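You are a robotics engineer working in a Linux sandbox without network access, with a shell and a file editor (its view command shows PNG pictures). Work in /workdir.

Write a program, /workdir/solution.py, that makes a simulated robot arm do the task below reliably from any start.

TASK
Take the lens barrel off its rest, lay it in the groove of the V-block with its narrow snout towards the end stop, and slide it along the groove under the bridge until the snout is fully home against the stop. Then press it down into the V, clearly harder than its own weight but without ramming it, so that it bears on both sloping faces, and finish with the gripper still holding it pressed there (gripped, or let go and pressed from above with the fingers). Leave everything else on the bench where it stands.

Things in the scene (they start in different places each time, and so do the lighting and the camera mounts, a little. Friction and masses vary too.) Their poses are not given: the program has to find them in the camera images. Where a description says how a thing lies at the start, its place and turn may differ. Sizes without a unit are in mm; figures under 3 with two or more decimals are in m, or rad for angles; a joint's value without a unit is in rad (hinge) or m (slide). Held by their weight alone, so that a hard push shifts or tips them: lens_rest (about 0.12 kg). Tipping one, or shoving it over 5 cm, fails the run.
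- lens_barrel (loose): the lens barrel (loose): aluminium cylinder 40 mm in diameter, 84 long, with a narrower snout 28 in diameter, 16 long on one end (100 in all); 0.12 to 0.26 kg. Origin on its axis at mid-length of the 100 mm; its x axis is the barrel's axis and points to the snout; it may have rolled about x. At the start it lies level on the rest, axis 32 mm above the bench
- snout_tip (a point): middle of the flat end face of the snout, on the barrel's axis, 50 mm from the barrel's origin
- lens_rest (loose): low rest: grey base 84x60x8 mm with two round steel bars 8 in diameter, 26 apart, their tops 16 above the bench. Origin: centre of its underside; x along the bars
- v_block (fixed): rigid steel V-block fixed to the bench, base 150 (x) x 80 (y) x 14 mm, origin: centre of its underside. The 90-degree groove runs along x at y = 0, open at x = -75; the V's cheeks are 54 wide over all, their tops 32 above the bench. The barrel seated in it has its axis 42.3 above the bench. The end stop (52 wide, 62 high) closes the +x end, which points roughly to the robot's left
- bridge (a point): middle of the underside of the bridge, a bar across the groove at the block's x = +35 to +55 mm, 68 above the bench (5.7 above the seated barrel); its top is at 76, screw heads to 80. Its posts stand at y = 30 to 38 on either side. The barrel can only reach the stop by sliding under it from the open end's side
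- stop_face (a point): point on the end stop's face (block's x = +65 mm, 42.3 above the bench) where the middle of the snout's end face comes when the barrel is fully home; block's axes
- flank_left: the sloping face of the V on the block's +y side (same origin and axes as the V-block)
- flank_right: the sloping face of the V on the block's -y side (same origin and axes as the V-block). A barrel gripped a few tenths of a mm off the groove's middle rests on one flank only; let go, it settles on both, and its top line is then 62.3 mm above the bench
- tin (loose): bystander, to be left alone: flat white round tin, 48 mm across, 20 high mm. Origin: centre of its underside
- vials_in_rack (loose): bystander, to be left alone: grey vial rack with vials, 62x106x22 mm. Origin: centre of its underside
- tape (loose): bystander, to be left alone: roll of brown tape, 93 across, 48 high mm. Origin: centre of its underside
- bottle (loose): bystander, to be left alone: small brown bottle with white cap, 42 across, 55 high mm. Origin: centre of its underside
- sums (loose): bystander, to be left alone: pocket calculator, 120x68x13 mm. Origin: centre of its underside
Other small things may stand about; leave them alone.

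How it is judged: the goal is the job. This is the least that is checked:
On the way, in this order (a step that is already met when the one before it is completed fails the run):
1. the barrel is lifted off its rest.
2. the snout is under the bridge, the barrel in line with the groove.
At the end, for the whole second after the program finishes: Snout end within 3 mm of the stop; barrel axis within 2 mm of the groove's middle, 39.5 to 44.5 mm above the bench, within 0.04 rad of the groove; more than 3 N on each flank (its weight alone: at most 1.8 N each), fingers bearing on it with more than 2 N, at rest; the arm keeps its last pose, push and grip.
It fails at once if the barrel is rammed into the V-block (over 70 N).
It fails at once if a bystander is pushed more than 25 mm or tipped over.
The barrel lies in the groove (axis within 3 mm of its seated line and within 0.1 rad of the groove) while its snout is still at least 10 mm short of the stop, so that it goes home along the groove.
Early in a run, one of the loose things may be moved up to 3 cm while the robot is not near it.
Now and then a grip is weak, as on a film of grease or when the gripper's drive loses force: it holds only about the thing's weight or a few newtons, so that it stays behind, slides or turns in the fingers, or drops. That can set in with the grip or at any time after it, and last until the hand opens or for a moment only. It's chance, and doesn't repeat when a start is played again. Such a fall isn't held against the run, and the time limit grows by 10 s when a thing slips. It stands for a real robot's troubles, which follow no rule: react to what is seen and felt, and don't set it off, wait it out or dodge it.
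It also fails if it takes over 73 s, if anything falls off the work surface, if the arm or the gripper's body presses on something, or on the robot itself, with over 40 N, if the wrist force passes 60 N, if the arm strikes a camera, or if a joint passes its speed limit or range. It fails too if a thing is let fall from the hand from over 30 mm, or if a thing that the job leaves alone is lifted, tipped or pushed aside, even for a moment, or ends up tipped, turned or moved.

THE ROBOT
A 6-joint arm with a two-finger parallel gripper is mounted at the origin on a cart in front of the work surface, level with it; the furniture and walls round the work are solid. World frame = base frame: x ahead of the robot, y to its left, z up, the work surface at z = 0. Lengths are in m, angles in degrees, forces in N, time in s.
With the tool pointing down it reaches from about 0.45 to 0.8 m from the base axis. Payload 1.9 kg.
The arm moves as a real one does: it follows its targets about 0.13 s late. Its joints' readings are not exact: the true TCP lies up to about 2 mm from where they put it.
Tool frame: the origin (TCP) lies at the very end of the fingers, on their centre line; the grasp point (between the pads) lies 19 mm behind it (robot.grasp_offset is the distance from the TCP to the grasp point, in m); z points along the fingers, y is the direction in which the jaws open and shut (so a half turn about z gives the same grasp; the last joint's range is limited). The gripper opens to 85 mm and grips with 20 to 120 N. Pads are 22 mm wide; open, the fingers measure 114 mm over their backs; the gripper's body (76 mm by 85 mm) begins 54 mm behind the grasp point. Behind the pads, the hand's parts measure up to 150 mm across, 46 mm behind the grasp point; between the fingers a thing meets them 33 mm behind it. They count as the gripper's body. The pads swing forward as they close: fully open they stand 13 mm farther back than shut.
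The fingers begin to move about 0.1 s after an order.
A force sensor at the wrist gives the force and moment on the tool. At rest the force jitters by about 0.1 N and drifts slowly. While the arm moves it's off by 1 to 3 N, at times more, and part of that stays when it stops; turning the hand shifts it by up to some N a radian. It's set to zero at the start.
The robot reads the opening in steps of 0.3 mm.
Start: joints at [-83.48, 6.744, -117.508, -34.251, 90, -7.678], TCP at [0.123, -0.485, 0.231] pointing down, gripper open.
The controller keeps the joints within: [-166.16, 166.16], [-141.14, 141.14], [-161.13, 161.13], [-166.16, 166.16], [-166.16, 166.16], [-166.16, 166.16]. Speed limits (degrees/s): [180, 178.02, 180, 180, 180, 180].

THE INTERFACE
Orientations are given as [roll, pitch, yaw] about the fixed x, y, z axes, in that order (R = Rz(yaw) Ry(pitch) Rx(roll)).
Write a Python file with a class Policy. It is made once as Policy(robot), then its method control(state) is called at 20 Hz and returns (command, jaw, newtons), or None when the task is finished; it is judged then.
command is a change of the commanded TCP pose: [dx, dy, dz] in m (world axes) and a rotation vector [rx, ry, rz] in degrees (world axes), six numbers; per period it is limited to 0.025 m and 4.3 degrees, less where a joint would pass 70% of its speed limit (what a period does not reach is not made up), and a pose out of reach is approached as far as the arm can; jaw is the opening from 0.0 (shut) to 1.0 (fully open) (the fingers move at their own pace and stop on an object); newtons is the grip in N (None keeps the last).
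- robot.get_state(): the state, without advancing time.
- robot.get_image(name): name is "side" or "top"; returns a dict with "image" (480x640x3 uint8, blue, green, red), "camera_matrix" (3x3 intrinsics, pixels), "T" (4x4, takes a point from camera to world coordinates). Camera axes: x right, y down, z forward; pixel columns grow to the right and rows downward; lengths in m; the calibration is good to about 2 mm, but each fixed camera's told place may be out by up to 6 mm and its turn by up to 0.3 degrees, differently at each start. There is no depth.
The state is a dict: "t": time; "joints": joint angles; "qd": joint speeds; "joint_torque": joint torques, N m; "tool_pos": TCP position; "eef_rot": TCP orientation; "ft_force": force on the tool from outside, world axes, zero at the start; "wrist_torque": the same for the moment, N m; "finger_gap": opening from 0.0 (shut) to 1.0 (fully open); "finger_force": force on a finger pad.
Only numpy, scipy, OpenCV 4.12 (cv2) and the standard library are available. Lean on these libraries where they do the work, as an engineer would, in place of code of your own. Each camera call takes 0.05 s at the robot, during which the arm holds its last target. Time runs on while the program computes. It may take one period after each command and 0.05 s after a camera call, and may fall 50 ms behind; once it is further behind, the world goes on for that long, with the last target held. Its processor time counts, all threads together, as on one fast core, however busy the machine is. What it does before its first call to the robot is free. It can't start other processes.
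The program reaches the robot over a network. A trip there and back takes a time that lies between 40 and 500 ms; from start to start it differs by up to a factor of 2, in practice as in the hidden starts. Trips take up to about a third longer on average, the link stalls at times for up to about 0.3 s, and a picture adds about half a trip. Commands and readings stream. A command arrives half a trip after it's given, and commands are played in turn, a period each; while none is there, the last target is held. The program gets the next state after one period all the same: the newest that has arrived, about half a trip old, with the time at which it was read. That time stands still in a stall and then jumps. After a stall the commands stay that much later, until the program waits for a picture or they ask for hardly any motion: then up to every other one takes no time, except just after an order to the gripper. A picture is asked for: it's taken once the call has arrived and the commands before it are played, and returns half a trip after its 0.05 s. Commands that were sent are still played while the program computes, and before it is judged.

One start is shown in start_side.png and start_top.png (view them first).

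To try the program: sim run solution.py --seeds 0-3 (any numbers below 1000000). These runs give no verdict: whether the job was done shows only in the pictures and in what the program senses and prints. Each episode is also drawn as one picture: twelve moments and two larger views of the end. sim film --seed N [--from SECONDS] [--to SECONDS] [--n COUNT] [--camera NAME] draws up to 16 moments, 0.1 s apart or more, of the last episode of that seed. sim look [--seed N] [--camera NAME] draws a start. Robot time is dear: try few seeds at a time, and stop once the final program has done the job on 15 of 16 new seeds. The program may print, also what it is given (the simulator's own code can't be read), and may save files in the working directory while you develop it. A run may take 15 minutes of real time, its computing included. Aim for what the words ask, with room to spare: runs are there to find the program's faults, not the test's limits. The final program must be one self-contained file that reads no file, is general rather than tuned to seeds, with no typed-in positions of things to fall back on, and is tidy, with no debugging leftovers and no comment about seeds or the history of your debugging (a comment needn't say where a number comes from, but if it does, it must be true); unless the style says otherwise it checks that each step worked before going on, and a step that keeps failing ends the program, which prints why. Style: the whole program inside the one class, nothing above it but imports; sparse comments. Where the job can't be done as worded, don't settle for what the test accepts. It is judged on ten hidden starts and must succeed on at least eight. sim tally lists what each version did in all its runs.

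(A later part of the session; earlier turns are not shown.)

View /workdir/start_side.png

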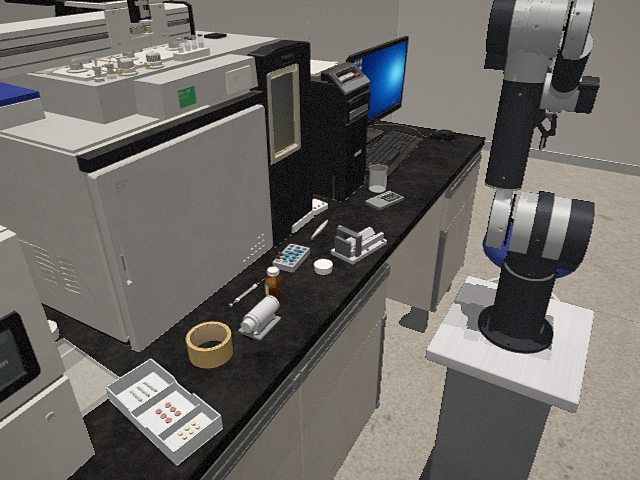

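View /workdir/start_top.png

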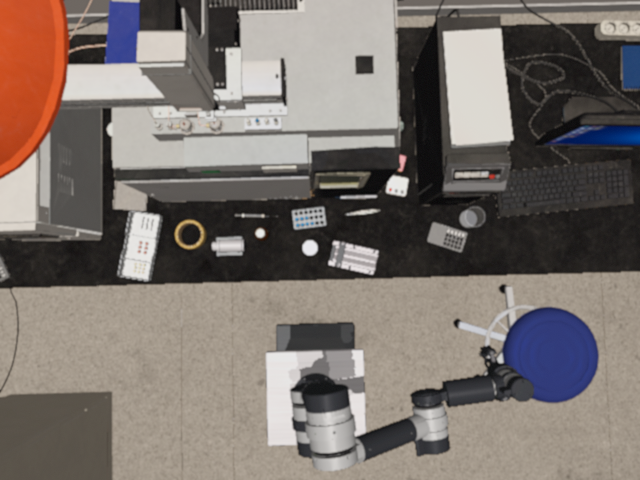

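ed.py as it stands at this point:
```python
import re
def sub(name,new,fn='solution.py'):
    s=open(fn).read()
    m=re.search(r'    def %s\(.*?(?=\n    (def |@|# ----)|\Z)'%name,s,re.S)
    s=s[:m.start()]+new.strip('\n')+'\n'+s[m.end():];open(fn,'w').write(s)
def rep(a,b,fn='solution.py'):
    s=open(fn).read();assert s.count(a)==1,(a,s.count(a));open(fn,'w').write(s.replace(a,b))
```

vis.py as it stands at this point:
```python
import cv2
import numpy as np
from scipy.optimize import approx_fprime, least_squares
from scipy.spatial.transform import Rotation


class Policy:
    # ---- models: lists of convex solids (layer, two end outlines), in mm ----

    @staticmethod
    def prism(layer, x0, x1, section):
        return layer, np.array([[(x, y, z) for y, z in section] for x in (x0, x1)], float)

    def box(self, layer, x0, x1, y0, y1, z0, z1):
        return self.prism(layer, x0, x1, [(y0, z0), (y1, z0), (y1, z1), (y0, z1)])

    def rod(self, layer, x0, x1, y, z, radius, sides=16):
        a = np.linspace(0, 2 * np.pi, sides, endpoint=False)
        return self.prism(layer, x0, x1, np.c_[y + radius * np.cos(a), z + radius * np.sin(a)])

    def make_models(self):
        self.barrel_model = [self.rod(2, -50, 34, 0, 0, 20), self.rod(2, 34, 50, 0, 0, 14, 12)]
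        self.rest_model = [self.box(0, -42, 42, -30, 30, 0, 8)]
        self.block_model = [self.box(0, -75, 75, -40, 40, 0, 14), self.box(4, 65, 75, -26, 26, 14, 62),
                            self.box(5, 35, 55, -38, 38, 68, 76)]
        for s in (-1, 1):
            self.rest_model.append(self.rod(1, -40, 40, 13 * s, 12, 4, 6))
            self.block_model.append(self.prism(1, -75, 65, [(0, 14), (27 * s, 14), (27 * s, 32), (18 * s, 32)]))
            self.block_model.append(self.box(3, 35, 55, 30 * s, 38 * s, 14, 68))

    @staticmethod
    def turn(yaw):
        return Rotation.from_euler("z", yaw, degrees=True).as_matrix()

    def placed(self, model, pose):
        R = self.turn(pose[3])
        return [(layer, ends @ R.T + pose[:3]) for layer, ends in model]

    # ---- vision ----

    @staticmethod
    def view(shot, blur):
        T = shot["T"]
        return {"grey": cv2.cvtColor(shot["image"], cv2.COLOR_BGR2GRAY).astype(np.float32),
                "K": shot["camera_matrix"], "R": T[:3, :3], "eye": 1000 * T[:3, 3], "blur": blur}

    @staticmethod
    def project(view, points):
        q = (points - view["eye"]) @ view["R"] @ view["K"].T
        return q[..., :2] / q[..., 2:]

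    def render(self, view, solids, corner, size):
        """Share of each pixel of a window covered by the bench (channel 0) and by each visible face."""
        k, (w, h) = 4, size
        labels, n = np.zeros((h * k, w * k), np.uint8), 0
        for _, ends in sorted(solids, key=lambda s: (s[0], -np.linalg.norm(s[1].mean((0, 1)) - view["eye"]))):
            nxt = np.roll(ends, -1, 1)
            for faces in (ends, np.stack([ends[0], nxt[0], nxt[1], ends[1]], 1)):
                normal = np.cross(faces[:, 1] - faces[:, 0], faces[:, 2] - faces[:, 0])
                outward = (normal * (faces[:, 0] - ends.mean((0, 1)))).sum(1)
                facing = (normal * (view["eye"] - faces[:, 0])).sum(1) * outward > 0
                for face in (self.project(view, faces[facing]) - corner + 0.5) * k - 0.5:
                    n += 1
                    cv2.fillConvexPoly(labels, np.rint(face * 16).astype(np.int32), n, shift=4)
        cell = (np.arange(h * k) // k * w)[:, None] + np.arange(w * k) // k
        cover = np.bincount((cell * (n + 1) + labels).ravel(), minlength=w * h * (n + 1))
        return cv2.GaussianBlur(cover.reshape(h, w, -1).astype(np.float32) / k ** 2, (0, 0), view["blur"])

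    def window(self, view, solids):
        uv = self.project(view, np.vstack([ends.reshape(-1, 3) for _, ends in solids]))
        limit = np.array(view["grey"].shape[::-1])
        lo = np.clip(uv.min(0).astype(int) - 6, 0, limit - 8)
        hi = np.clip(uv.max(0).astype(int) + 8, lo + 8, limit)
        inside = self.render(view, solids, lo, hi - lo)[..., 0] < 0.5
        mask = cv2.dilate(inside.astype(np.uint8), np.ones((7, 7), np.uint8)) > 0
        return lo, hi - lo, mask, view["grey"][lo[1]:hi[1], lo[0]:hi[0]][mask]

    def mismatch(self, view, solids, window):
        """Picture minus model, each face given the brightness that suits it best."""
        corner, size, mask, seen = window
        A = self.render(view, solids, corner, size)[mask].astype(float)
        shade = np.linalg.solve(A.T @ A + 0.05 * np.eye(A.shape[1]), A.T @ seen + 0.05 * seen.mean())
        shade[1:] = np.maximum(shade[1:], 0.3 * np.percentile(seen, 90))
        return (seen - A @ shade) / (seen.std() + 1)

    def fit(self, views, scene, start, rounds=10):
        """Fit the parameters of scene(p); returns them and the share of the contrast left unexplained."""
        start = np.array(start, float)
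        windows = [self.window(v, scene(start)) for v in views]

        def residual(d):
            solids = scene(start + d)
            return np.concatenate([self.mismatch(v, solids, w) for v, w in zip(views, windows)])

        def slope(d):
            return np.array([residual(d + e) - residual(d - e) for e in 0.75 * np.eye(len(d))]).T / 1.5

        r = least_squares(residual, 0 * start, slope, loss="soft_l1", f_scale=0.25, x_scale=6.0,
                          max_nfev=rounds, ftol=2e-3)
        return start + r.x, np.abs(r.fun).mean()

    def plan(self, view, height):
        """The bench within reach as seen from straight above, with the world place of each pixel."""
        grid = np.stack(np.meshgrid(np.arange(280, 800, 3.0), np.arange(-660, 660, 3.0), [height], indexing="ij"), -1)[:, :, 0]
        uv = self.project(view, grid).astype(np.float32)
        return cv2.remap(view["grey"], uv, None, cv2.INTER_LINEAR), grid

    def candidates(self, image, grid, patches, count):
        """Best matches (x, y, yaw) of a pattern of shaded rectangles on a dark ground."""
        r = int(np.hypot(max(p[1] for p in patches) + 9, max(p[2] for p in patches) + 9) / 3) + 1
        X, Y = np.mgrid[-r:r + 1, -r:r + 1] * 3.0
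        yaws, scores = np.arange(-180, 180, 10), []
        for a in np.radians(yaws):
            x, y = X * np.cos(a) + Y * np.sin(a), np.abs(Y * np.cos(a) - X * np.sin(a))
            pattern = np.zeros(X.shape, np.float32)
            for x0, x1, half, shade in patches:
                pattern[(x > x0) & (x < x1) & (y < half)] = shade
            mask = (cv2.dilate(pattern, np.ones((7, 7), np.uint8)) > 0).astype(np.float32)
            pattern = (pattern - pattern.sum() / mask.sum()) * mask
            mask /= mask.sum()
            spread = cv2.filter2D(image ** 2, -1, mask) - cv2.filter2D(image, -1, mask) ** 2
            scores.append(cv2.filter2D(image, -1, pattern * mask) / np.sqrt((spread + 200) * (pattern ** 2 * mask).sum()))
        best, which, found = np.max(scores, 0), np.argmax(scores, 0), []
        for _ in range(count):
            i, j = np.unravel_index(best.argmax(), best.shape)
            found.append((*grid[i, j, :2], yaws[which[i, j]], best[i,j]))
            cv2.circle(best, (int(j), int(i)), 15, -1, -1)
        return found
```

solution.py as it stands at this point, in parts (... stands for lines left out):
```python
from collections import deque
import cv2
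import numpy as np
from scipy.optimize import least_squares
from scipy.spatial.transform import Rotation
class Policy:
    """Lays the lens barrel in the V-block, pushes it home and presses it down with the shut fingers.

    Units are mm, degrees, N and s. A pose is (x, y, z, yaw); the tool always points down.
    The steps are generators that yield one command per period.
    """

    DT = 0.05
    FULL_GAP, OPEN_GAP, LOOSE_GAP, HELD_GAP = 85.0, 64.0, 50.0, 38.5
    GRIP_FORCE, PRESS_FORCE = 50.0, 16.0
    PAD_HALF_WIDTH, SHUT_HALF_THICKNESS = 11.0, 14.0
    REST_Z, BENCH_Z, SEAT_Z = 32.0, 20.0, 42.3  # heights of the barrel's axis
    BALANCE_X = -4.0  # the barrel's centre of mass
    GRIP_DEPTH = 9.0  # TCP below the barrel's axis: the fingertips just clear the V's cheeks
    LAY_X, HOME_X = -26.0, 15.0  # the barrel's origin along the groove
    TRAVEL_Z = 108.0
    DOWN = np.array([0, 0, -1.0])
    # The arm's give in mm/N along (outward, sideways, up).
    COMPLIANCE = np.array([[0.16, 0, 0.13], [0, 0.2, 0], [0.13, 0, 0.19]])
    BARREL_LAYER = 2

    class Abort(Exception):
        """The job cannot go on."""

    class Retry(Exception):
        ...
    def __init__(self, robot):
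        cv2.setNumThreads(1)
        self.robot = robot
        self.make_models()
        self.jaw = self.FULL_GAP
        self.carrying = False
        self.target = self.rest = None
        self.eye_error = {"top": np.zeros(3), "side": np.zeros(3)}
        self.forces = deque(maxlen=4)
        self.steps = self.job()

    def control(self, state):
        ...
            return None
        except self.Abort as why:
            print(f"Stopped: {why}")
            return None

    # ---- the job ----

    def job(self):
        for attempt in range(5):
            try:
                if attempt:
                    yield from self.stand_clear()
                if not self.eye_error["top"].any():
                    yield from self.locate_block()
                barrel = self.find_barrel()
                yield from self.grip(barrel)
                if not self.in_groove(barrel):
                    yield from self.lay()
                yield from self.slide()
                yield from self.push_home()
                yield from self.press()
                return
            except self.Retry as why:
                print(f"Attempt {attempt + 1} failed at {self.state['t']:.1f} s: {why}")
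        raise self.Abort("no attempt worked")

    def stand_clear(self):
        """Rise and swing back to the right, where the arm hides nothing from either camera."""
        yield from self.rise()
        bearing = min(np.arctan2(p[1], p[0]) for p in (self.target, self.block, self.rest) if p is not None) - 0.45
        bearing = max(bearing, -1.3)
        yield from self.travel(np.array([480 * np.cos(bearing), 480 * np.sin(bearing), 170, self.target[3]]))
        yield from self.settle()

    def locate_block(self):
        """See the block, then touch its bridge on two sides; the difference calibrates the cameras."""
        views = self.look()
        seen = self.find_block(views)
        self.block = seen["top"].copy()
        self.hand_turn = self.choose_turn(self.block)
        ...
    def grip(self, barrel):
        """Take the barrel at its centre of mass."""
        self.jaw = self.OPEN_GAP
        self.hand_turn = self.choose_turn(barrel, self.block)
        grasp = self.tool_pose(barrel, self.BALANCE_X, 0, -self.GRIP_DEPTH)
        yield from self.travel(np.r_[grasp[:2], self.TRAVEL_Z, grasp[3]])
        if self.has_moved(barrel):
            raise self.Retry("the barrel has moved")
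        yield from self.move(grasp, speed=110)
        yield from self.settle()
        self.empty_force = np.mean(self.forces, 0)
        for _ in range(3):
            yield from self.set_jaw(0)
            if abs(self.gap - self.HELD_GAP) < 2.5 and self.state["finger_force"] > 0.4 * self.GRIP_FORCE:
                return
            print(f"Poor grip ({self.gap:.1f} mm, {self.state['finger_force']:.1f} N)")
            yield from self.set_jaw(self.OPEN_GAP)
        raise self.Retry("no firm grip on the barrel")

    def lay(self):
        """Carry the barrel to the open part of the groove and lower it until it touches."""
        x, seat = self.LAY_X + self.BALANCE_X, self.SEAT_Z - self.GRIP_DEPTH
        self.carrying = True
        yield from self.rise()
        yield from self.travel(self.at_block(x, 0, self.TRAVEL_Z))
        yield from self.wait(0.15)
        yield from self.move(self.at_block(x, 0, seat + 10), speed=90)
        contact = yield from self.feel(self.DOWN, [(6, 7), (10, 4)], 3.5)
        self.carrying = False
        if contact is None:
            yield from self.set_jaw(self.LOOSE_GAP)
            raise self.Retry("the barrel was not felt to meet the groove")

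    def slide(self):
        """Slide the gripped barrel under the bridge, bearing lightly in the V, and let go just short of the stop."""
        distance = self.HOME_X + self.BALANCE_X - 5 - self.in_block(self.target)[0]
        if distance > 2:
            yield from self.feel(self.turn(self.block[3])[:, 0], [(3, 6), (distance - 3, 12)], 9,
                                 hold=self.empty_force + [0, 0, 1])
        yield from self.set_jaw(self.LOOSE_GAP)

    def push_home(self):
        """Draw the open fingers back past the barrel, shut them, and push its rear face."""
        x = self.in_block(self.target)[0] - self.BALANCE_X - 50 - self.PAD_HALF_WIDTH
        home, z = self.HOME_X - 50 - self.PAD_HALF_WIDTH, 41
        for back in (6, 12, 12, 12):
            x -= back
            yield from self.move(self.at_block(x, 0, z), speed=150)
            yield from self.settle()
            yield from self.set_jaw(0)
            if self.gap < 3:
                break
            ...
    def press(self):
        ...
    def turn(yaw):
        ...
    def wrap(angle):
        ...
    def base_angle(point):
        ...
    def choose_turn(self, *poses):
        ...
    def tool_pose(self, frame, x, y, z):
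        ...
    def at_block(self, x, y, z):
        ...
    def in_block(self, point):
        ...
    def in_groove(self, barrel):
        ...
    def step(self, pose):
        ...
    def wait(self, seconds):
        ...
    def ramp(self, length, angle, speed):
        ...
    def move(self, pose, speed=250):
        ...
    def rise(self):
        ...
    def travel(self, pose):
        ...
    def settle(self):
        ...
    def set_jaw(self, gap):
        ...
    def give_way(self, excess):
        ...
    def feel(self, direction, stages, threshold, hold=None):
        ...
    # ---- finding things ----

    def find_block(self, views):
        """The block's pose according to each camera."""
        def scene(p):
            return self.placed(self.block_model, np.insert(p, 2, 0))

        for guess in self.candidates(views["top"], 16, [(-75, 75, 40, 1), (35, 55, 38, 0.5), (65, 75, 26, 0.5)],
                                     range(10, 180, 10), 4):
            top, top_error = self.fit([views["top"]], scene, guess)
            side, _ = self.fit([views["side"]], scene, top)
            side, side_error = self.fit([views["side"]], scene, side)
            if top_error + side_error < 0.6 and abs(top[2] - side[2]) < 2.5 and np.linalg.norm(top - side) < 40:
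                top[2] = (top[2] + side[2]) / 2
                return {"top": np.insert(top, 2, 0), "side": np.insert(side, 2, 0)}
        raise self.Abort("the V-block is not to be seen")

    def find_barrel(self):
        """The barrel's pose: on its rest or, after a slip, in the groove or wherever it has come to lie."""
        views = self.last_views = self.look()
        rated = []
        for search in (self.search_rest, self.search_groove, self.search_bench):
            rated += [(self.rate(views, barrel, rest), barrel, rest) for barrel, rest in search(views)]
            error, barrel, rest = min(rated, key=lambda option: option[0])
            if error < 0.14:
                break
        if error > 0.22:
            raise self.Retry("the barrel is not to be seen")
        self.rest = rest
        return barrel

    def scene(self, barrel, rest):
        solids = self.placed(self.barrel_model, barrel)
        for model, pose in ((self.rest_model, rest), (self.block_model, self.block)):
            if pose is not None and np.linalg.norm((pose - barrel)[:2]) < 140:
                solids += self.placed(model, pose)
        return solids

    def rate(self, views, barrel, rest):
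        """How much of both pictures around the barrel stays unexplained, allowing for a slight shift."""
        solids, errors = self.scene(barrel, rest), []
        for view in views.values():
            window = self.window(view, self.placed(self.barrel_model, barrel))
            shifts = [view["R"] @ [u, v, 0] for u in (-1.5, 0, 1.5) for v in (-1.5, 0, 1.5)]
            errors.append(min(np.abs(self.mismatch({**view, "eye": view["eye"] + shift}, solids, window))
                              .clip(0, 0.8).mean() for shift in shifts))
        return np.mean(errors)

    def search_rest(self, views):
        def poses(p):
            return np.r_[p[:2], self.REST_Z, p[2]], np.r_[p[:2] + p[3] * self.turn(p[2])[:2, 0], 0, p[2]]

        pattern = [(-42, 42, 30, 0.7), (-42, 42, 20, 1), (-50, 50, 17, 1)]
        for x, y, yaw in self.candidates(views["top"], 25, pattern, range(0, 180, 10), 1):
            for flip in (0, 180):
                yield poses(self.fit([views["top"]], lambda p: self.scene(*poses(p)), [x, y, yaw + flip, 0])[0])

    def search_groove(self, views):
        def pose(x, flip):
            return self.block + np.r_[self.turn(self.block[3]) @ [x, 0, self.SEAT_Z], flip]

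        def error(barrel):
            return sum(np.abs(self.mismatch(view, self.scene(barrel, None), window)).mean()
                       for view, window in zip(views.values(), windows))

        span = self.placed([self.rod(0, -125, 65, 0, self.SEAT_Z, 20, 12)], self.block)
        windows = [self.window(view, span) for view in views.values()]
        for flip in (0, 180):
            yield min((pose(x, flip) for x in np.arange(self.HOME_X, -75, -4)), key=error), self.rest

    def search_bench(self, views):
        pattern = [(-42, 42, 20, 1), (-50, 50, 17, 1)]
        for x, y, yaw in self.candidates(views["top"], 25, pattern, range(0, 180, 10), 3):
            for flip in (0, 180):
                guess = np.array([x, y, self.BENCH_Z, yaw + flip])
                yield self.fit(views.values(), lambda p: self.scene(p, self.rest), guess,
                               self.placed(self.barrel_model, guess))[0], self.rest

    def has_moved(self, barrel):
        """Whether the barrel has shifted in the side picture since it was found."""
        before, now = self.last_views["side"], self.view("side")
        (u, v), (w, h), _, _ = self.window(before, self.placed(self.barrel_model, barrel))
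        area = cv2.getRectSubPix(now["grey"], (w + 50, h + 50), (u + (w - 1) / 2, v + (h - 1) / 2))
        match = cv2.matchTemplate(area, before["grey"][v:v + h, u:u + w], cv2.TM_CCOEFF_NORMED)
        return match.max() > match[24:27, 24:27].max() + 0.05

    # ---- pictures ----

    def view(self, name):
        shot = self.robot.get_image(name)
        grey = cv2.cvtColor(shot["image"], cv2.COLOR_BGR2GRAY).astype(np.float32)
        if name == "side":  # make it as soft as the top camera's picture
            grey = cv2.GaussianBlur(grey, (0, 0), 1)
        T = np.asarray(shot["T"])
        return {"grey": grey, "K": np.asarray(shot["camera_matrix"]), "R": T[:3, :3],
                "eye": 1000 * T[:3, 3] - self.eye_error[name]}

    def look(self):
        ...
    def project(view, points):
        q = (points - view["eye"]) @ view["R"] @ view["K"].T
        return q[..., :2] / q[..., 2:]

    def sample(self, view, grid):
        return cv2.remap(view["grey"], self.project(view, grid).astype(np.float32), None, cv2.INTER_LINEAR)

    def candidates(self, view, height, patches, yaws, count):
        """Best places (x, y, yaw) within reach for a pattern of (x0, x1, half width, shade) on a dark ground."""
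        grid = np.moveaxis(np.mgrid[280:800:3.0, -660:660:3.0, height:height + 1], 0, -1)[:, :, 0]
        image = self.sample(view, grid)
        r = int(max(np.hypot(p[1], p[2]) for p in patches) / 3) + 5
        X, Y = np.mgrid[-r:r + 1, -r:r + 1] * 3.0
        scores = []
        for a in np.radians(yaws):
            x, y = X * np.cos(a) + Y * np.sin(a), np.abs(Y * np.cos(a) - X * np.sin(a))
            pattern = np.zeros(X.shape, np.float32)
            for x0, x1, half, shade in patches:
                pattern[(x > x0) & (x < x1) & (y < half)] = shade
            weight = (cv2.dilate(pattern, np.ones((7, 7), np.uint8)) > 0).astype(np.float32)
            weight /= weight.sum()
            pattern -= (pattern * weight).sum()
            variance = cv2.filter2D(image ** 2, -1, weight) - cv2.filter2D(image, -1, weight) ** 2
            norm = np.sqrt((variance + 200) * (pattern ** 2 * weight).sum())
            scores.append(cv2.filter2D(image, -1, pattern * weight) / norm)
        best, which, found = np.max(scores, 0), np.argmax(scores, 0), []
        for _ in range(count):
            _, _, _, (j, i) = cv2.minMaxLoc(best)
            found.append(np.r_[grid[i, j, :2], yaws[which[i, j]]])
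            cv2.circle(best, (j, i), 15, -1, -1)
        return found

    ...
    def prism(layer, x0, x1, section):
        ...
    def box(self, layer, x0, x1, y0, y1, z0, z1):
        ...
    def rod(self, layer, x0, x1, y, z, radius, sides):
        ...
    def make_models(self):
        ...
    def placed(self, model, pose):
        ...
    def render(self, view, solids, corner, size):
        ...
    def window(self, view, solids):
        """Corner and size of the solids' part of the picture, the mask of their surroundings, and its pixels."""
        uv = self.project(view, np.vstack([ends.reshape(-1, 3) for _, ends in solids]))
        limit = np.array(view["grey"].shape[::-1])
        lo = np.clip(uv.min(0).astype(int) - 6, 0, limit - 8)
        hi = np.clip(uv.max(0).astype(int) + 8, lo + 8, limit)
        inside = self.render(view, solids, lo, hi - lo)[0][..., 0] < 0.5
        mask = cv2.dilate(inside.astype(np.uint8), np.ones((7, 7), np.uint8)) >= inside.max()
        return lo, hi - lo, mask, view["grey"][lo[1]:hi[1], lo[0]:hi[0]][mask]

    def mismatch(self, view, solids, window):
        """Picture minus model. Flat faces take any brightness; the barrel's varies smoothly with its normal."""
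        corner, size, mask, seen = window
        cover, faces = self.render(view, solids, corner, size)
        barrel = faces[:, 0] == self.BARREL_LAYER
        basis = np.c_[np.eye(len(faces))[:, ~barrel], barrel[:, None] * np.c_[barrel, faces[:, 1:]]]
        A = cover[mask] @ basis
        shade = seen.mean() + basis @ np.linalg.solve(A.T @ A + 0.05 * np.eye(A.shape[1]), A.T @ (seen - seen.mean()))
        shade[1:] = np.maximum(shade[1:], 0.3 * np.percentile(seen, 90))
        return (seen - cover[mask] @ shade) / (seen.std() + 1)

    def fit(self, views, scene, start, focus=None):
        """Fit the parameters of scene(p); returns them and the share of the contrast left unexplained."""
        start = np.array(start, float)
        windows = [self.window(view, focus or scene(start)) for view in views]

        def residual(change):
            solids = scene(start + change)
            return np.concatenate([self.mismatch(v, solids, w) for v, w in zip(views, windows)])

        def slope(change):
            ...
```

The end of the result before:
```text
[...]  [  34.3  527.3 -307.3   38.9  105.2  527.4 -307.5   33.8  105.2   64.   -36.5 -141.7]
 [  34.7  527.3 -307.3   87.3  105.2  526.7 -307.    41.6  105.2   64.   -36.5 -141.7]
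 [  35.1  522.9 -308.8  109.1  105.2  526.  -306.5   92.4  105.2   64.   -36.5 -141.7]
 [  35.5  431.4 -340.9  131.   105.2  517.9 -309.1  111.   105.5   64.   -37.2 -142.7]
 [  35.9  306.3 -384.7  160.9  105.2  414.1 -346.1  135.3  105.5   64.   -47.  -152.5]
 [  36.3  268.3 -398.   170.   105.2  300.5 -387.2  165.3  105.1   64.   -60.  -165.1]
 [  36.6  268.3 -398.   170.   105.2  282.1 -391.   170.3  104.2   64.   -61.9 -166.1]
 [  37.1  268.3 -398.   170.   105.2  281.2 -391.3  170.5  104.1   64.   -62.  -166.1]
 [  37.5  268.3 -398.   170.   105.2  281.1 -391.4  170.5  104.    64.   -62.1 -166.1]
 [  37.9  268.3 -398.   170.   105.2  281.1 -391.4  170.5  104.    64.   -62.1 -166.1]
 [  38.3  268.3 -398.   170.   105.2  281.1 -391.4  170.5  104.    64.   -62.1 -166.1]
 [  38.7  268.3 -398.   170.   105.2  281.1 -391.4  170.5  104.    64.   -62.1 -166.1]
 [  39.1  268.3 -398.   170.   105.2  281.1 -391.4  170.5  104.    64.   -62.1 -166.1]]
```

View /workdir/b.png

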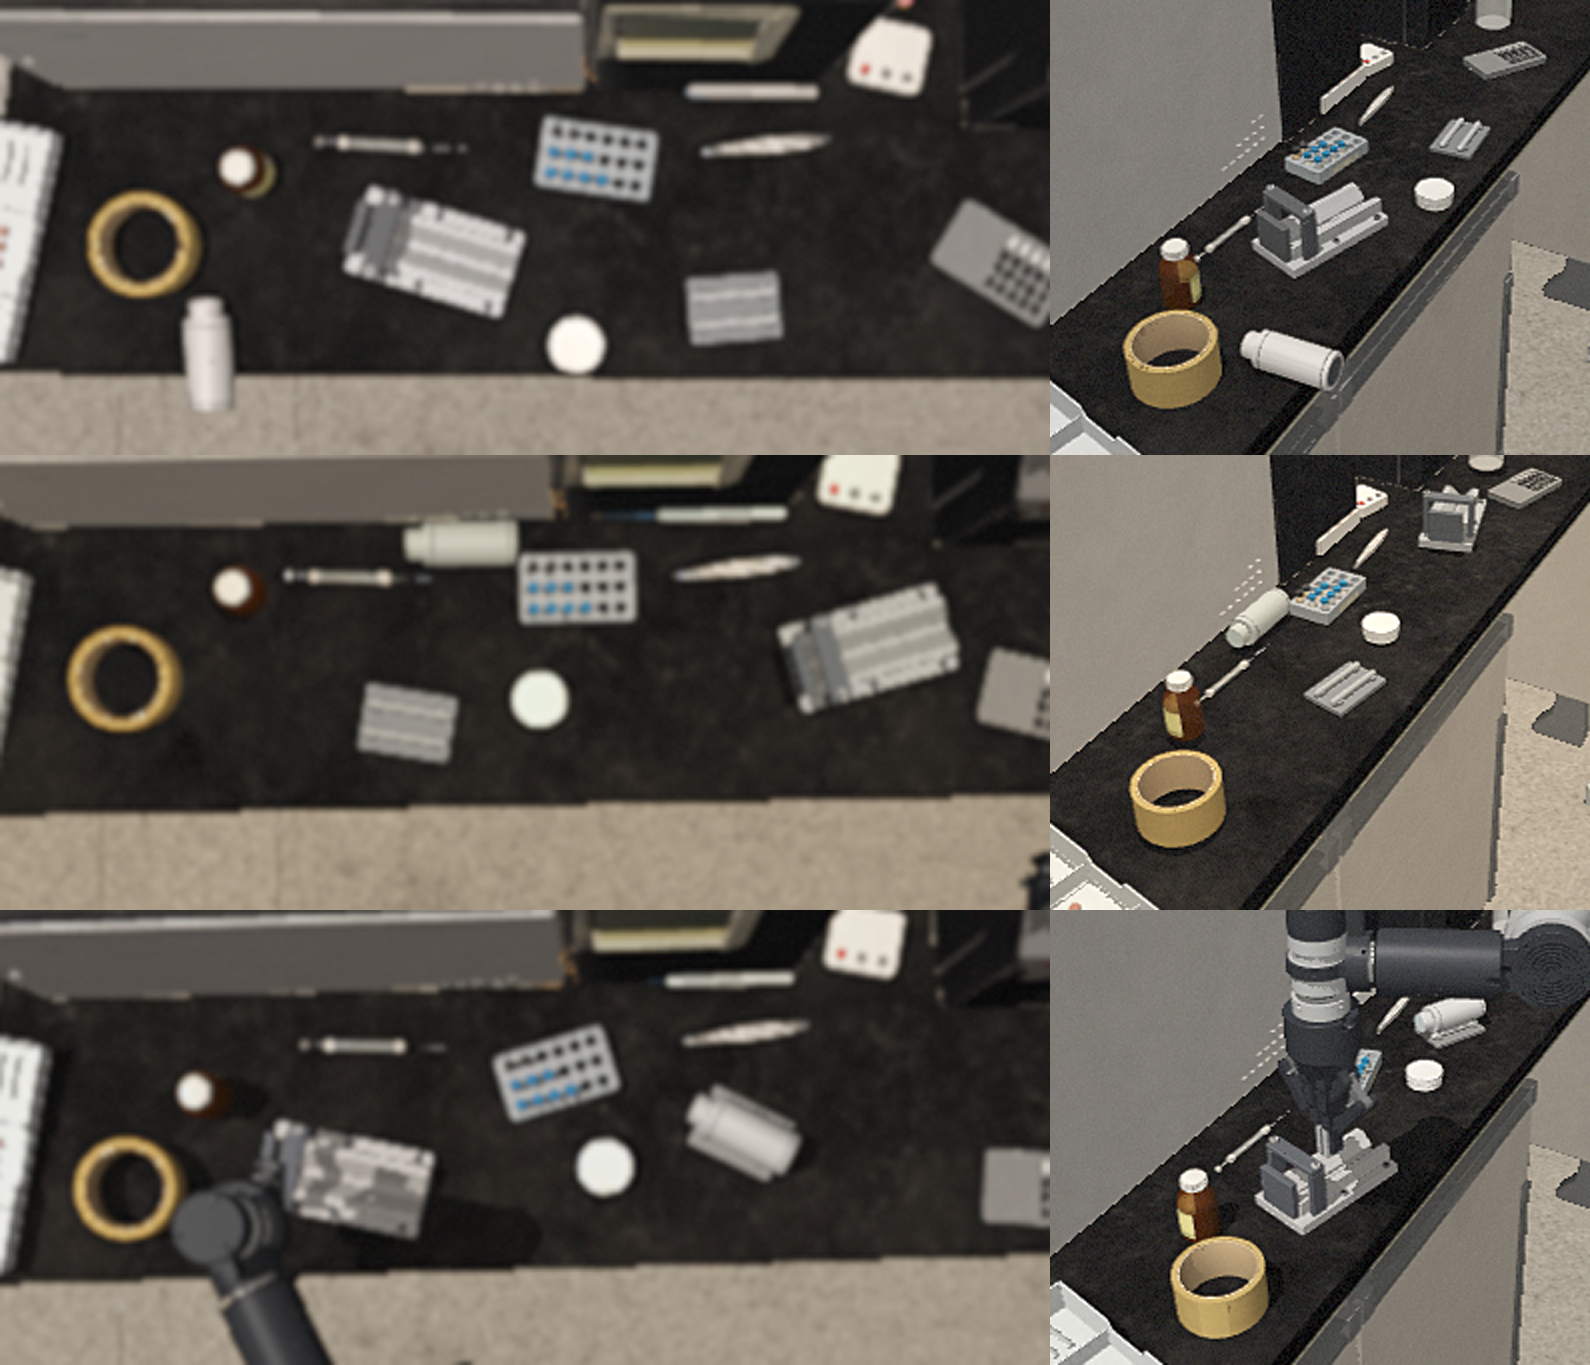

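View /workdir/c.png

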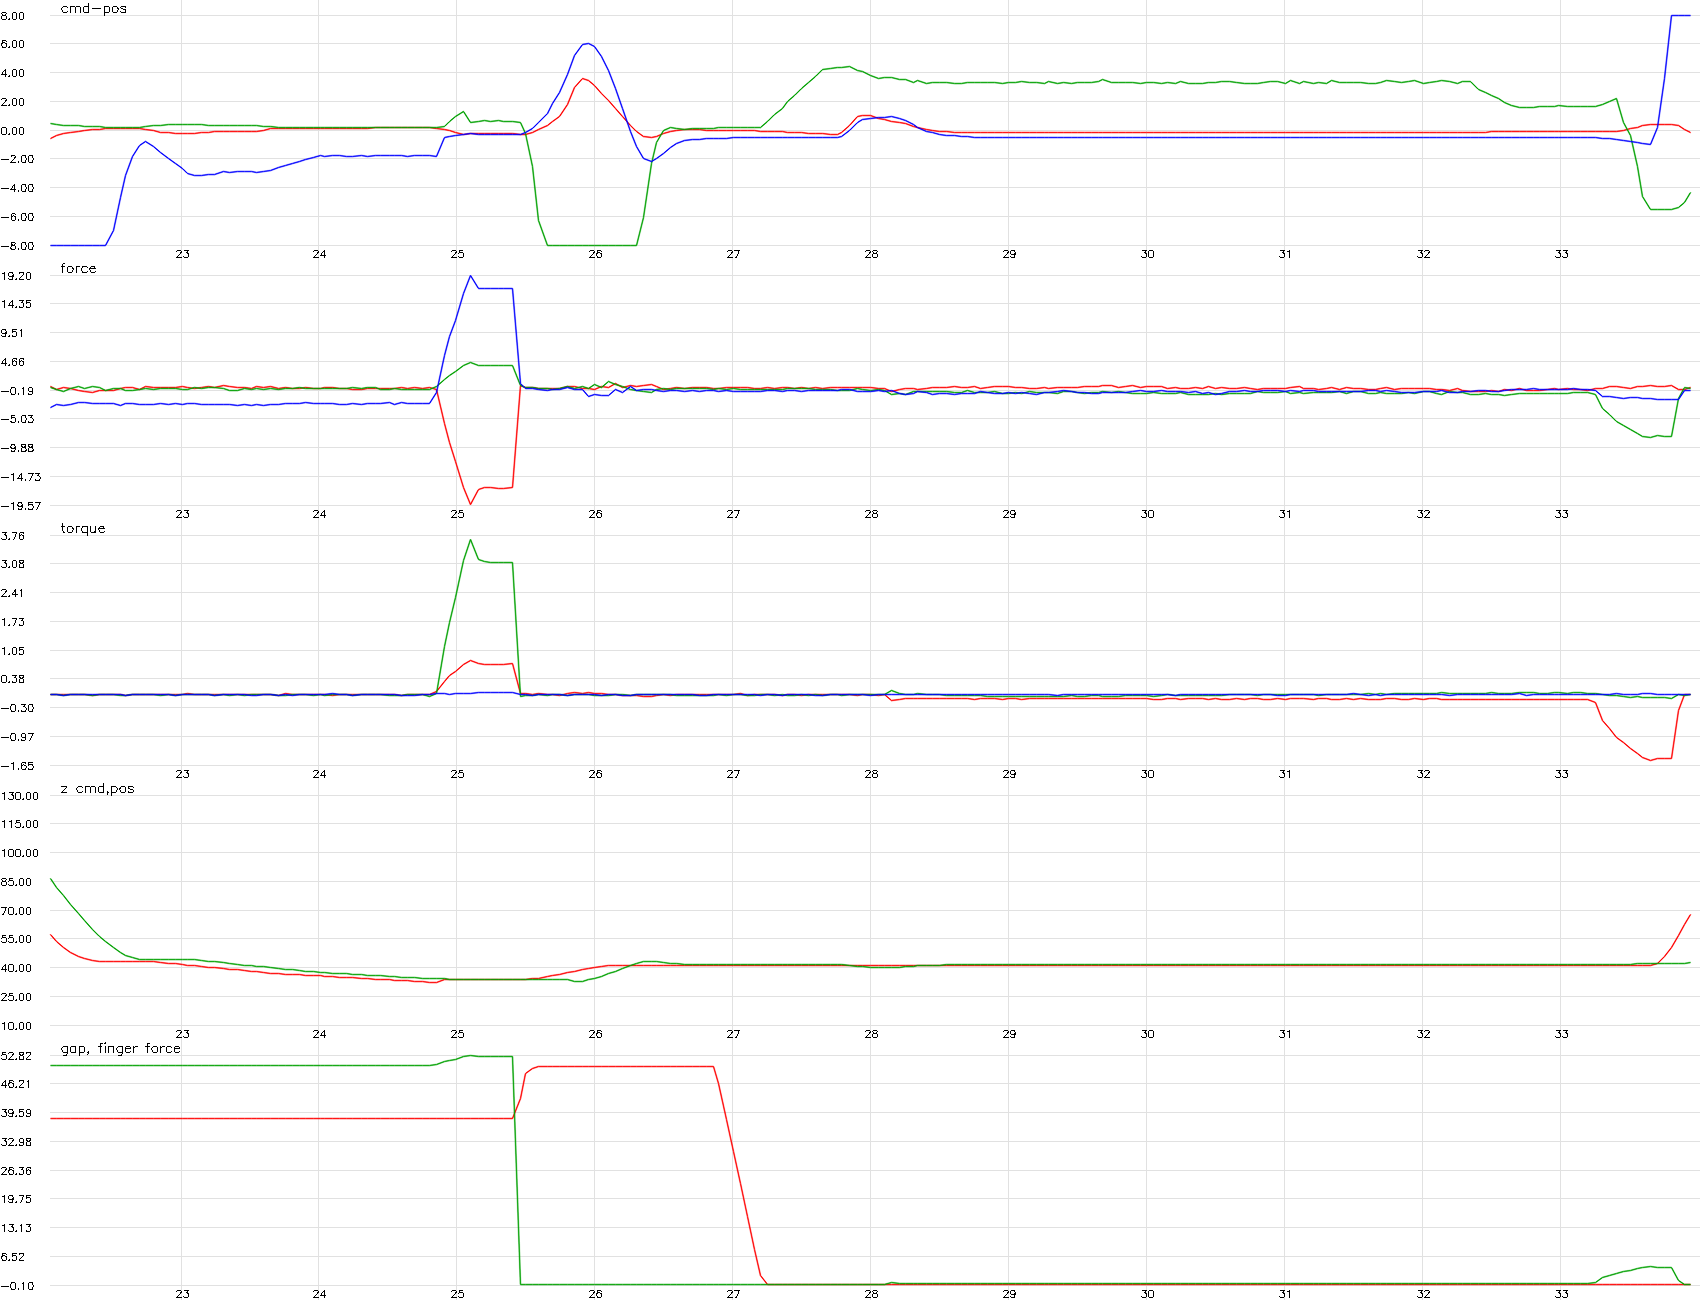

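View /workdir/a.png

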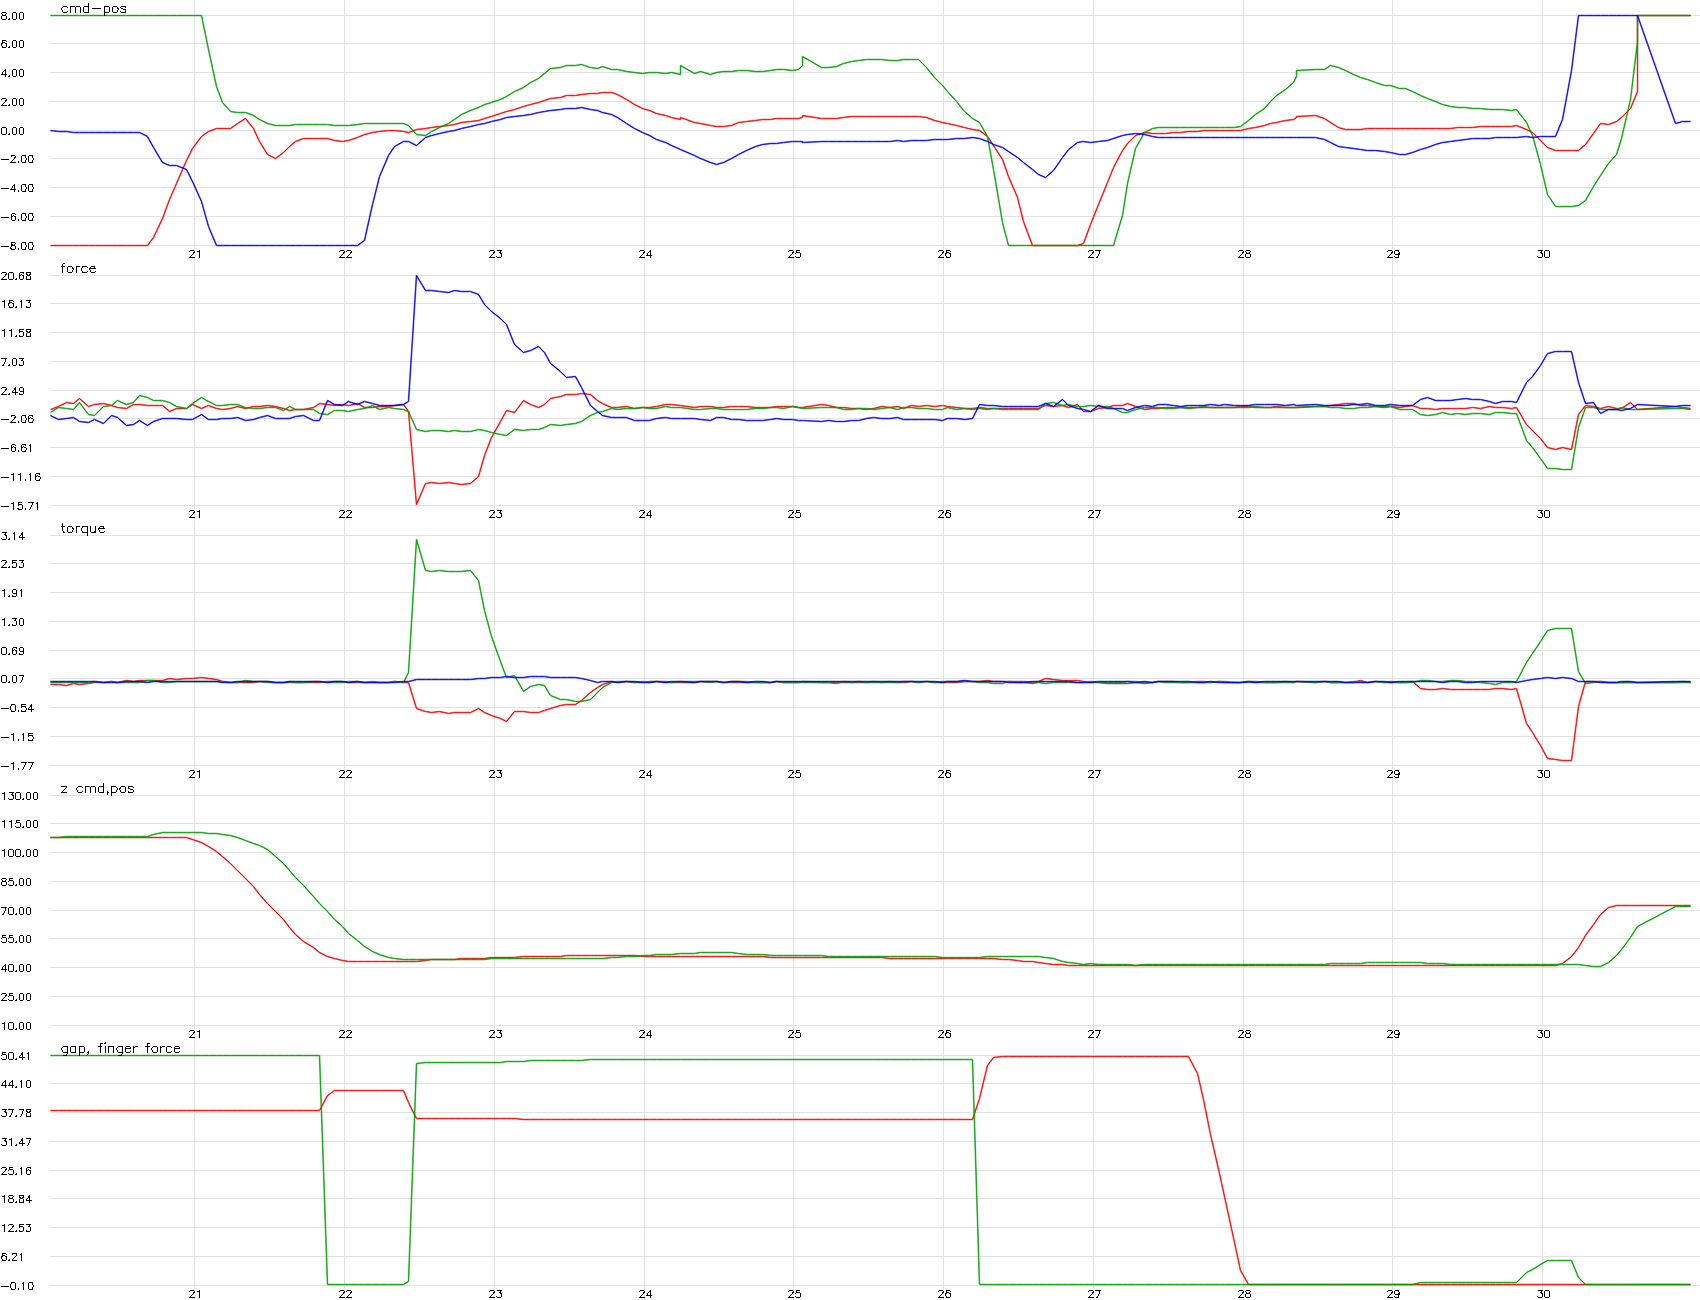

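```bash
cd /workdir; python3 - <<'E'
from ed import *
rep("85.0, 64.0, 50.0, 38.5","85.0, 60.0, 50.0, 38.5")
rep("    TRAVEL_Z = 108.0\n","    TRAVEL_Z = 108.0\n    KEEP_OUT_X = 630.0  # the hand is not sent among the tall equipment at the back of the bench\n")
rep("self.target = self.rest = None","self.target = self.block = self.rest = None\n        self.background = {}")
sub('job','''
    def job(self):
        yield from self.survey()
        for attempt in range(6):
            try:
                if attempt:
                    yield from self.stand_clear(0.45 if attempt % 2 else 0.7)
                barrel = self.find_barrel()
                yield from self.grip(barrel)
                if not self.in_groove(barrel):
                    yield from self.lay()
                yield from self.slide()
                yield from self.push_home()
                yield from self.press()
                return
            except self.Retry as why:
                print(f"Attempt {attempt + 1} failed at {self.state['t']:.1f} s: {why}")
        raise self.Abort("every attempt failed")
''')
sub('stand_clear','''
    def stand_clear(self, radians):
        """Rise and swing to the right of the work, where the arm hides it from neither camera."""
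        yield from self.rise()
        bearing = min(np.arctan2(p[1], p[0]) for p in (self.block, self.rest)) - radians
        point = np.array([480 * np.cos(bearing), 480 * np.sin(bearing), 170])
        base = self.base_angle(point)
        yield from self.travel(np.r_[point, np.clip(self.target[3], base - 140, base + 140)])
        yield from self.settle()
''')
sub('locate_block','''
    def survey(self):
        """Find the block and the rest. Where the block is felt rather than seen calibrates the cameras."""
        views = self.look()
        seen = self.find_block(views)
        self.block = seen["top"].copy()
        yield from self.touch_block()
        for name, view in views.items():
            error, ray = (seen[name] - self.block)[:3], self.block[:3] - view["eye"]
            self.eye_error[name] = error - ray * (ray @ error) / (ray @ ray)
            view["eye"] -= self.eye_error[name]
        barrel, self.rest = min(self.search_rest(views), key=lambda poses: self.rate(views, *poses))
        self.background = {name: self.paint_out(view, self.scene(barrel, self.rest)) for name, view in views.items()}

    def touch_block(self):
        """Correct the block's place by touching the bridge's face and its near end with the shut fingers."""
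        self.hand_turn = self.choose_turn(self.block)
        self.jaw = 0.0
        face, end, margin, z = 35 - self.PAD_HALF_WIDTH, 38 + self.SHUT_HALF_THICKNESS, 19, 66
        yield from self.travel(self.at_block(face - margin, 0, 150))
        for axis, sign, path in ((0, 1, [(face - margin, 0)]),
                                 (1, -1, [(face - 10, 0), (face - 10, end + margin), (45, end + margin)])):
            along = sign * self.turn(self.block[3])[:, axis]
            for x, y in path:
                yield from self.move(self.at_block(x, y, z))
            expected = self.target[:3] + margin * along
            contact = yield from self.feel(along, [(2 * margin + 4, 7)], 3)
            if contact is None:
                raise self.Abort("the bridge is not where the cameras see it")
            self.block[:3] += along * (along @ (contact - expected))
        yield from self.move(self.at_block(45, end + 7, z + 2))
        yield from self.rise()
''')
rep("""        yield from self.travel(np.r_[grasp[:2], self.TRAVEL_Z, grasp[3]])
        if self.has_moved(barrel):
            raise self.Retry("the barrel has moved")
""","""        astray = barrel[2] not in (self.REST_Z, self.SEAT_Z)
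        if astray:
            self.check_still(barrel)
            if grasp[0] + max(45, 72 * abs(np.sin(np.radians(barrel[3])))) > self.KEEP_OUT_X:
                raise self.Abort("the barrel has rolled to where the hand does not fit")
            self.jaw = self.LOOSE_GAP
        yield from self.travel(np.r_[grasp[:2], self.TRAVEL_Z, grasp[3]])
        self.check_still(barrel)
        if astray:
            yield from self.move(grasp + [0, 0, 40, 0], speed=110)
            if (yield from self.feel(self.DOWN, [(40, 8)], 3)) is not None:
                raise self.Retry("something beside the barrel is in the fingers' way")
""")
rep("[(6, 7), (10, 4)], 3.5)","[(6, 6), (9, 3)], 2.5)")
sub('slide','''
    def slide(self):
        """Slide the gripped barrel under the bridge, bearing lightly in the V, and let go just short of the stop."""
        hold = self.empty_force + [0, 0, 3]
        yield from self.wait(0.2)
        for _ in range(round(2 / self.DT)):
            if np.linalg.norm(self.force - hold) < 7:
                break
            yield self.step(self.target + self.give_way(self.force - hold))
        distance = self.HOME_X + self.BALANCE_X - 5 - self.in_block(self.target)[0]
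        if distance > 3:
            yield from self.feel(self.turn(self.block[3])[:, 0], [(3, 6), (distance - 3, 12)], 9, hold)
        yield from self.set_jaw(self.LOOSE_GAP)
''')
s=open('solution.py').read()
a=s.index('    def find_barrel');b=s.index('    # ---- pictures')
s=s[:a]+'''    def find_barrel(self):
        """The barrel's pose: on its rest or, after a slip, in the groove or wherever it has come to lie."""
        views = self.last_views = self.look()
        rated = []
        for search in (self.search_rest, self.search_groove, self.search_bench):
            rated += [(self.rate(views, barrel, rest), barrel, rest) for barrel, rest in search(views)]
            error, barrel, rest = min(rated, key=lambda option: option[0])
            if error < 0.5:
                break
        if error > 0.75:
            raise self.Retry("the barrel is not to be seen")
        self.rest = rest
        return barrel

    def scene(self, barrel, rest):
        return self.placed(self.barrel_model, barrel) + self.placed(self.rest_model, rest)

    def rate(self, views, barrel, rest):
        """What the pictures leave unexplained with a barrel at this pose, relative to no barrel there."""
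        errors = np.zeros(2)
        for view in views.values():
            window = self.window(view, self.placed(self.barrel_model, barrel))
            nudged = [{**view, "eye": view["eye"] + view["R"] @ [u, v, 0]} for u in (-2, 0, 2) for v in (-2, 0, 2)]
            for i, solids in enumerate((self.scene(barrel, rest), self.placed(self.rest_model, rest))):
                errors[i] += min(np.abs(self.mismatch(v, solids, window)).mean() for v in nudged)
        return errors[0] / errors[1]

    def search_rest(self, views):
        def poses(p):
            return np.r_[p[:2], self.REST_Z, p[2]], np.r_[p[:2] + p[3] * self.turn(p[2])[:2, 0], 0, p[2]]

        pattern = [(-42, 42, 30, 0.7), (-42, 42, 20, 1), (-50, 50, 17, 1)]
        for x, y, yaw in self.candidates(views["top"], 25, pattern, 2 if self.rest is None else 1):
            for heading in (yaw, yaw - 180):
                if self.rest is None or abs(self.wrap(heading - self.rest[3])) <= 90:
                    yield poses(self.fit([views["top"]], lambda p: self.scene(*poses(p)), [x, y, heading, 0])[0])

    def search_groove(self, views):
        def error(barrel):
            return sum(np.abs(self.mismatch(view, self.placed(self.barrel_model, barrel), window)).mean()
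                       for view, window in zip(views.values(), windows))

        span = self.placed([self.rod(0, -125, 65, 0, self.SEAT_Z, 20, 12)], self.block)
        windows = [self.window(view, span) for view in views.values()]
        axes = self.turn(self.block[3])
        for flip, farthest in ((0, self.HOME_X), (180, -18)):
            places = [self.block + np.r_[axes @ [x, 0, self.SEAT_Z], flip] for x in np.arange(farthest, -75, -3)]
            yield min(places, key=error), self.rest

    def search_bench(self, views):
        for x, y, yaw in self.candidates(views["top"], 25, [(-42, 42, 20, 1), (-50, 50, 17, 1)], 2):
            for heading in (yaw, yaw - 180):
                guess = np.array([x, y, self.BENCH_Z, heading])
                barrel, _ = self.fit(views.values(), lambda p: self.scene(p, self.rest), guess,
                                     self.placed(self.barrel_model, guess))
                if barrel[2] < self.BENCH_Z + 5:
                    barrel[2] = self.BENCH_Z
                yield barrel, self.rest

    def check_still(self, barrel):
        """Make sure that the barrel has not shifted in the side picture since it was found."""
        before, now = self.last_views["side"], self.view("side")
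        (u, v), (w, h), _ = self.window(before, self.placed(self.barrel_model, barrel))
        area = cv2.getRectSubPix(now["grey"], (w + 50, h + 50), (u + (w - 1) / 2, v + (h - 1) / 2))
        match = cv2.matchTemplate(area, before["grey"][v:v + h, u:u + w], cv2.TM_CCOEFF_NORMED)
        if match.max() > match[24:27, 24:27].max() + 0.05:
            raise self.Retry("the barrel has moved")

'''+s[b:]
open('solution.py','w').write(s)
rep('''"eye": 1000 * T[:3, 3] - self.eye_error[name]}''','''"eye": 1000 * T[:3, 3] - self.eye_error[name], "background": self.background.get(name, 0 * grey)}''')
sub('sample','''
    def paint_out(self, view, solids):
        """The picture with the solids replaced by the bench's own shade."""
        (u, v), (w, h), mask = self.window(view, solids)
        grey = view["grey"].copy()
        patch = grey[v:v + h, u:u + w]
        patch[mask] = np.percentile(patch[~mask], 35)
        return grey
''')
rep("patches, yaws, count)","patches, count)")
rep("        image = self.sample(view, grid)\n","""        image = cv2.remap(np.maximum(view["grey"] - view["background"], 0),
                          self.project(view, grid).astype(np.float32), None, cv2.INTER_LINEAR)
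""")
rep("        scores = []\n","        yaws, scores = np.arange(0, 180, 10), []\n")
rep("""        for guess in self.candidates(views["top"], 16, [(-75, 75, 40, 1), (35, 55, 38, 0.5), (65, 75, 26, 0.5)],
                                     range(10, 180, 10), 4):
""","""        pattern = [(-75, 75, 40, 1), (35, 55, 38, 0.5), (65, 75, 26, 0.5)]
        for guess in self.candidates(views["top"], 16, pattern, 5):
""")
rep(", mask, view[\"grey\"][lo[1]:hi[1], lo[0]:hi[0]][mask]",", mask")
rep("picture, the mask of their surroundings, and its pixels.","picture, and a mask of them with a rim around.")
sub('mismatch','''
    def mismatch(self, view, solids, window):
        """Picture minus model. Flat faces take any brightness; the barrel's varies smoothly with its normal."""
        corner, size, mask = window
        crop = np.s_[corner[1]:corner[1] + size[1], corner[0]:corner[0] + size[0]]
        cover, faces = self.render(view, solids, corner, size)
        cover, seen, behind = cover[mask], view["grey"][crop][mask], view["background"][crop][mask]
        wanted = seen - cover[:, 0] * behind
        barrel = faces[:, 0] == self.BARREL_LAYER
        basis = np.c_[np.eye(len(faces))[:, ~barrel], barrel[:, None] * np.c_[barrel, faces[:, 1:]]]
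        A = cover @ basis
        weights = np.linalg.solve(A.T @ A + 0.05 * np.eye(A.shape[1]), A.T @ (wanted - seen.mean()))
        shade = seen.mean() + basis @ weights
        shade[1:] = np.maximum(shade[1:], 0.3 * np.percentile(seen, 90))
        return (wanted - cover @ shade) / (seen.std() + 1)
''')
E
cat > t2.py <<'E'
import pickle,sys,time,numpy as np
from solution import Policy as B
np.set_printoptions(precision=1,suppress=True)
class P(B):
    def rate(s,v,b,r):
        e=super().rate(v,b,r); print('    ',b,'%.2f'%e); return e
    def touch_block(s):
        s.block=s.true; yield
class R:
    def get_image(s,n): return S[s.i+(n=='side')]['shot']
for f in sys.argv[1:]:
    S=pickle.load(open(f,'rb'));r=R();r.i=0;p=P(r);p.true=S[-1]['block'];print(f);t=time.process_time();list(p.survey());print(time.process_time()-t)
    for r.i in [i for i,s in enumerate(S) if s['name']=='top'][1:4]:
        t=time.process_time()
        try: print(' ->',p.find_barrel())
        except p.Retry as e: print(e)
        print('  t',S[r.i]['t'],'cpu %.1f'%(time.process_time()-t))
E
OPENBLAS_NUM_THREADS=1 python3 t2.py keep/a_*
```

```text
keep/a_r413993.pkl
     [ 505.1 -163.7   32.    62. ] 0.15
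     [ 504.  -165.3   32.  -117.9] 0.26
     [ 566.6 -514.8   32.   108. ] 0.90
     [ 570.8 -527.    32.   -70.4] 0.89
1.2260711189999998
     [ 505.3 -163.9   32.    61.6] 0.29
 -> [ 505.3 -163.9   32.    61.6]
  t 11.75 cpu 0.4
keep/a_r427722.pkl
     [460.2 136.3  32.   80.3] 0.33
     [ 459.8  134.7   32.  -100.1] 0.40
     [ 565.9 -513.    32.   109.7] 0.94
     [ 571.3 -524.5   32.   -71.1] 0.95
1.2613986759999998
     [460.2 136.3  32.   80.3] 0.32
 -> [460.2 136.3  32.   80.3]
  t 10.9 cpu 0.4
     [460.8 140.9  32.   79.3] 2.31
     [ 529.2 -314.    42.3  105.2] 19.60
     [ 527.6 -308.2   42.3  285.2] 23.56
     [626.9  87.2  20.   89.7] 0.08
     [625.8  83.7  20.  -90.5] 0.16
     [458.2 135.8  36.5 107.7] 1.96
     [462.5 133.7  20.  -77.5] 3.41
 -> [626.9  87.2  20.   89.7]
  t 21.4833 cpu 1.7
keep/a_r427945.pkl
     [ 445.9 -136.1   32.    95.4] 0.16
     [ 446.  -137.3   32.   -84.9] 0.27
     [ 565.6 -513.1   32.   105. ] 0.94
     [ 568.8 -524.8   32.   -74.5] 0.95
1.3782456820000002
     [ 445.9 -136.4   32.    95.2] 0.15
 -> [ 445.9 -136.4   32.    95.2]
  t 12.4667 cpu 0.4
     [ 445.  -131.7   32.    94.9] 4.62
     [496.2 135.7  42.3  73.2] 30.09
     [491.  118.4  42.3 253.2] 26.67
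     [406.2 316.6  20.    5.4] 0.16
     [ 403.8  316.    20.  -174.6] 0.24
     [ 442.9 -136.7   41.   118.1] 3.68
     [ 446.5 -139.5   46.8  -62. ] 3.10
 -> [406.2 316.6  20.    5.4]
  t 24.3417 cpu 1.9
     [ 445.1 -131.7   32.    94.9] 4.60
     [496.2 135.7  42.3  73.2] 31.14
     [491.  118.4  42.3 253.2] 28.86
     [398.7 346.7  20.    5.3] 0.11
     [ 395.5  346.5   20.  -174.9] 0.21
     [ 442.7 -135.9   41.3  119.2] 3.64
     [ 446.1 -139.1   40.4  -59.7] 3.40
 -> [398.7 346.7  20.    5.3]
  t 28.1583 cpu 1.9
keep/a_r429244.pkl
     [504.5 104.3  32.   76.4] 0.29
     [ 504.5  102.4   32.  -103.5] 0.42
     [ 567.2 -513.7   32.   108.4] 0.97
     [ 571.3 -524.6   32.   -70.5] 0.99
1.122291808
     [504.6 104.2  32.   76.4] 0.29
 -> [504.6 104.2  32.   76.4]
  t 13.1667 cpu 0.4
```

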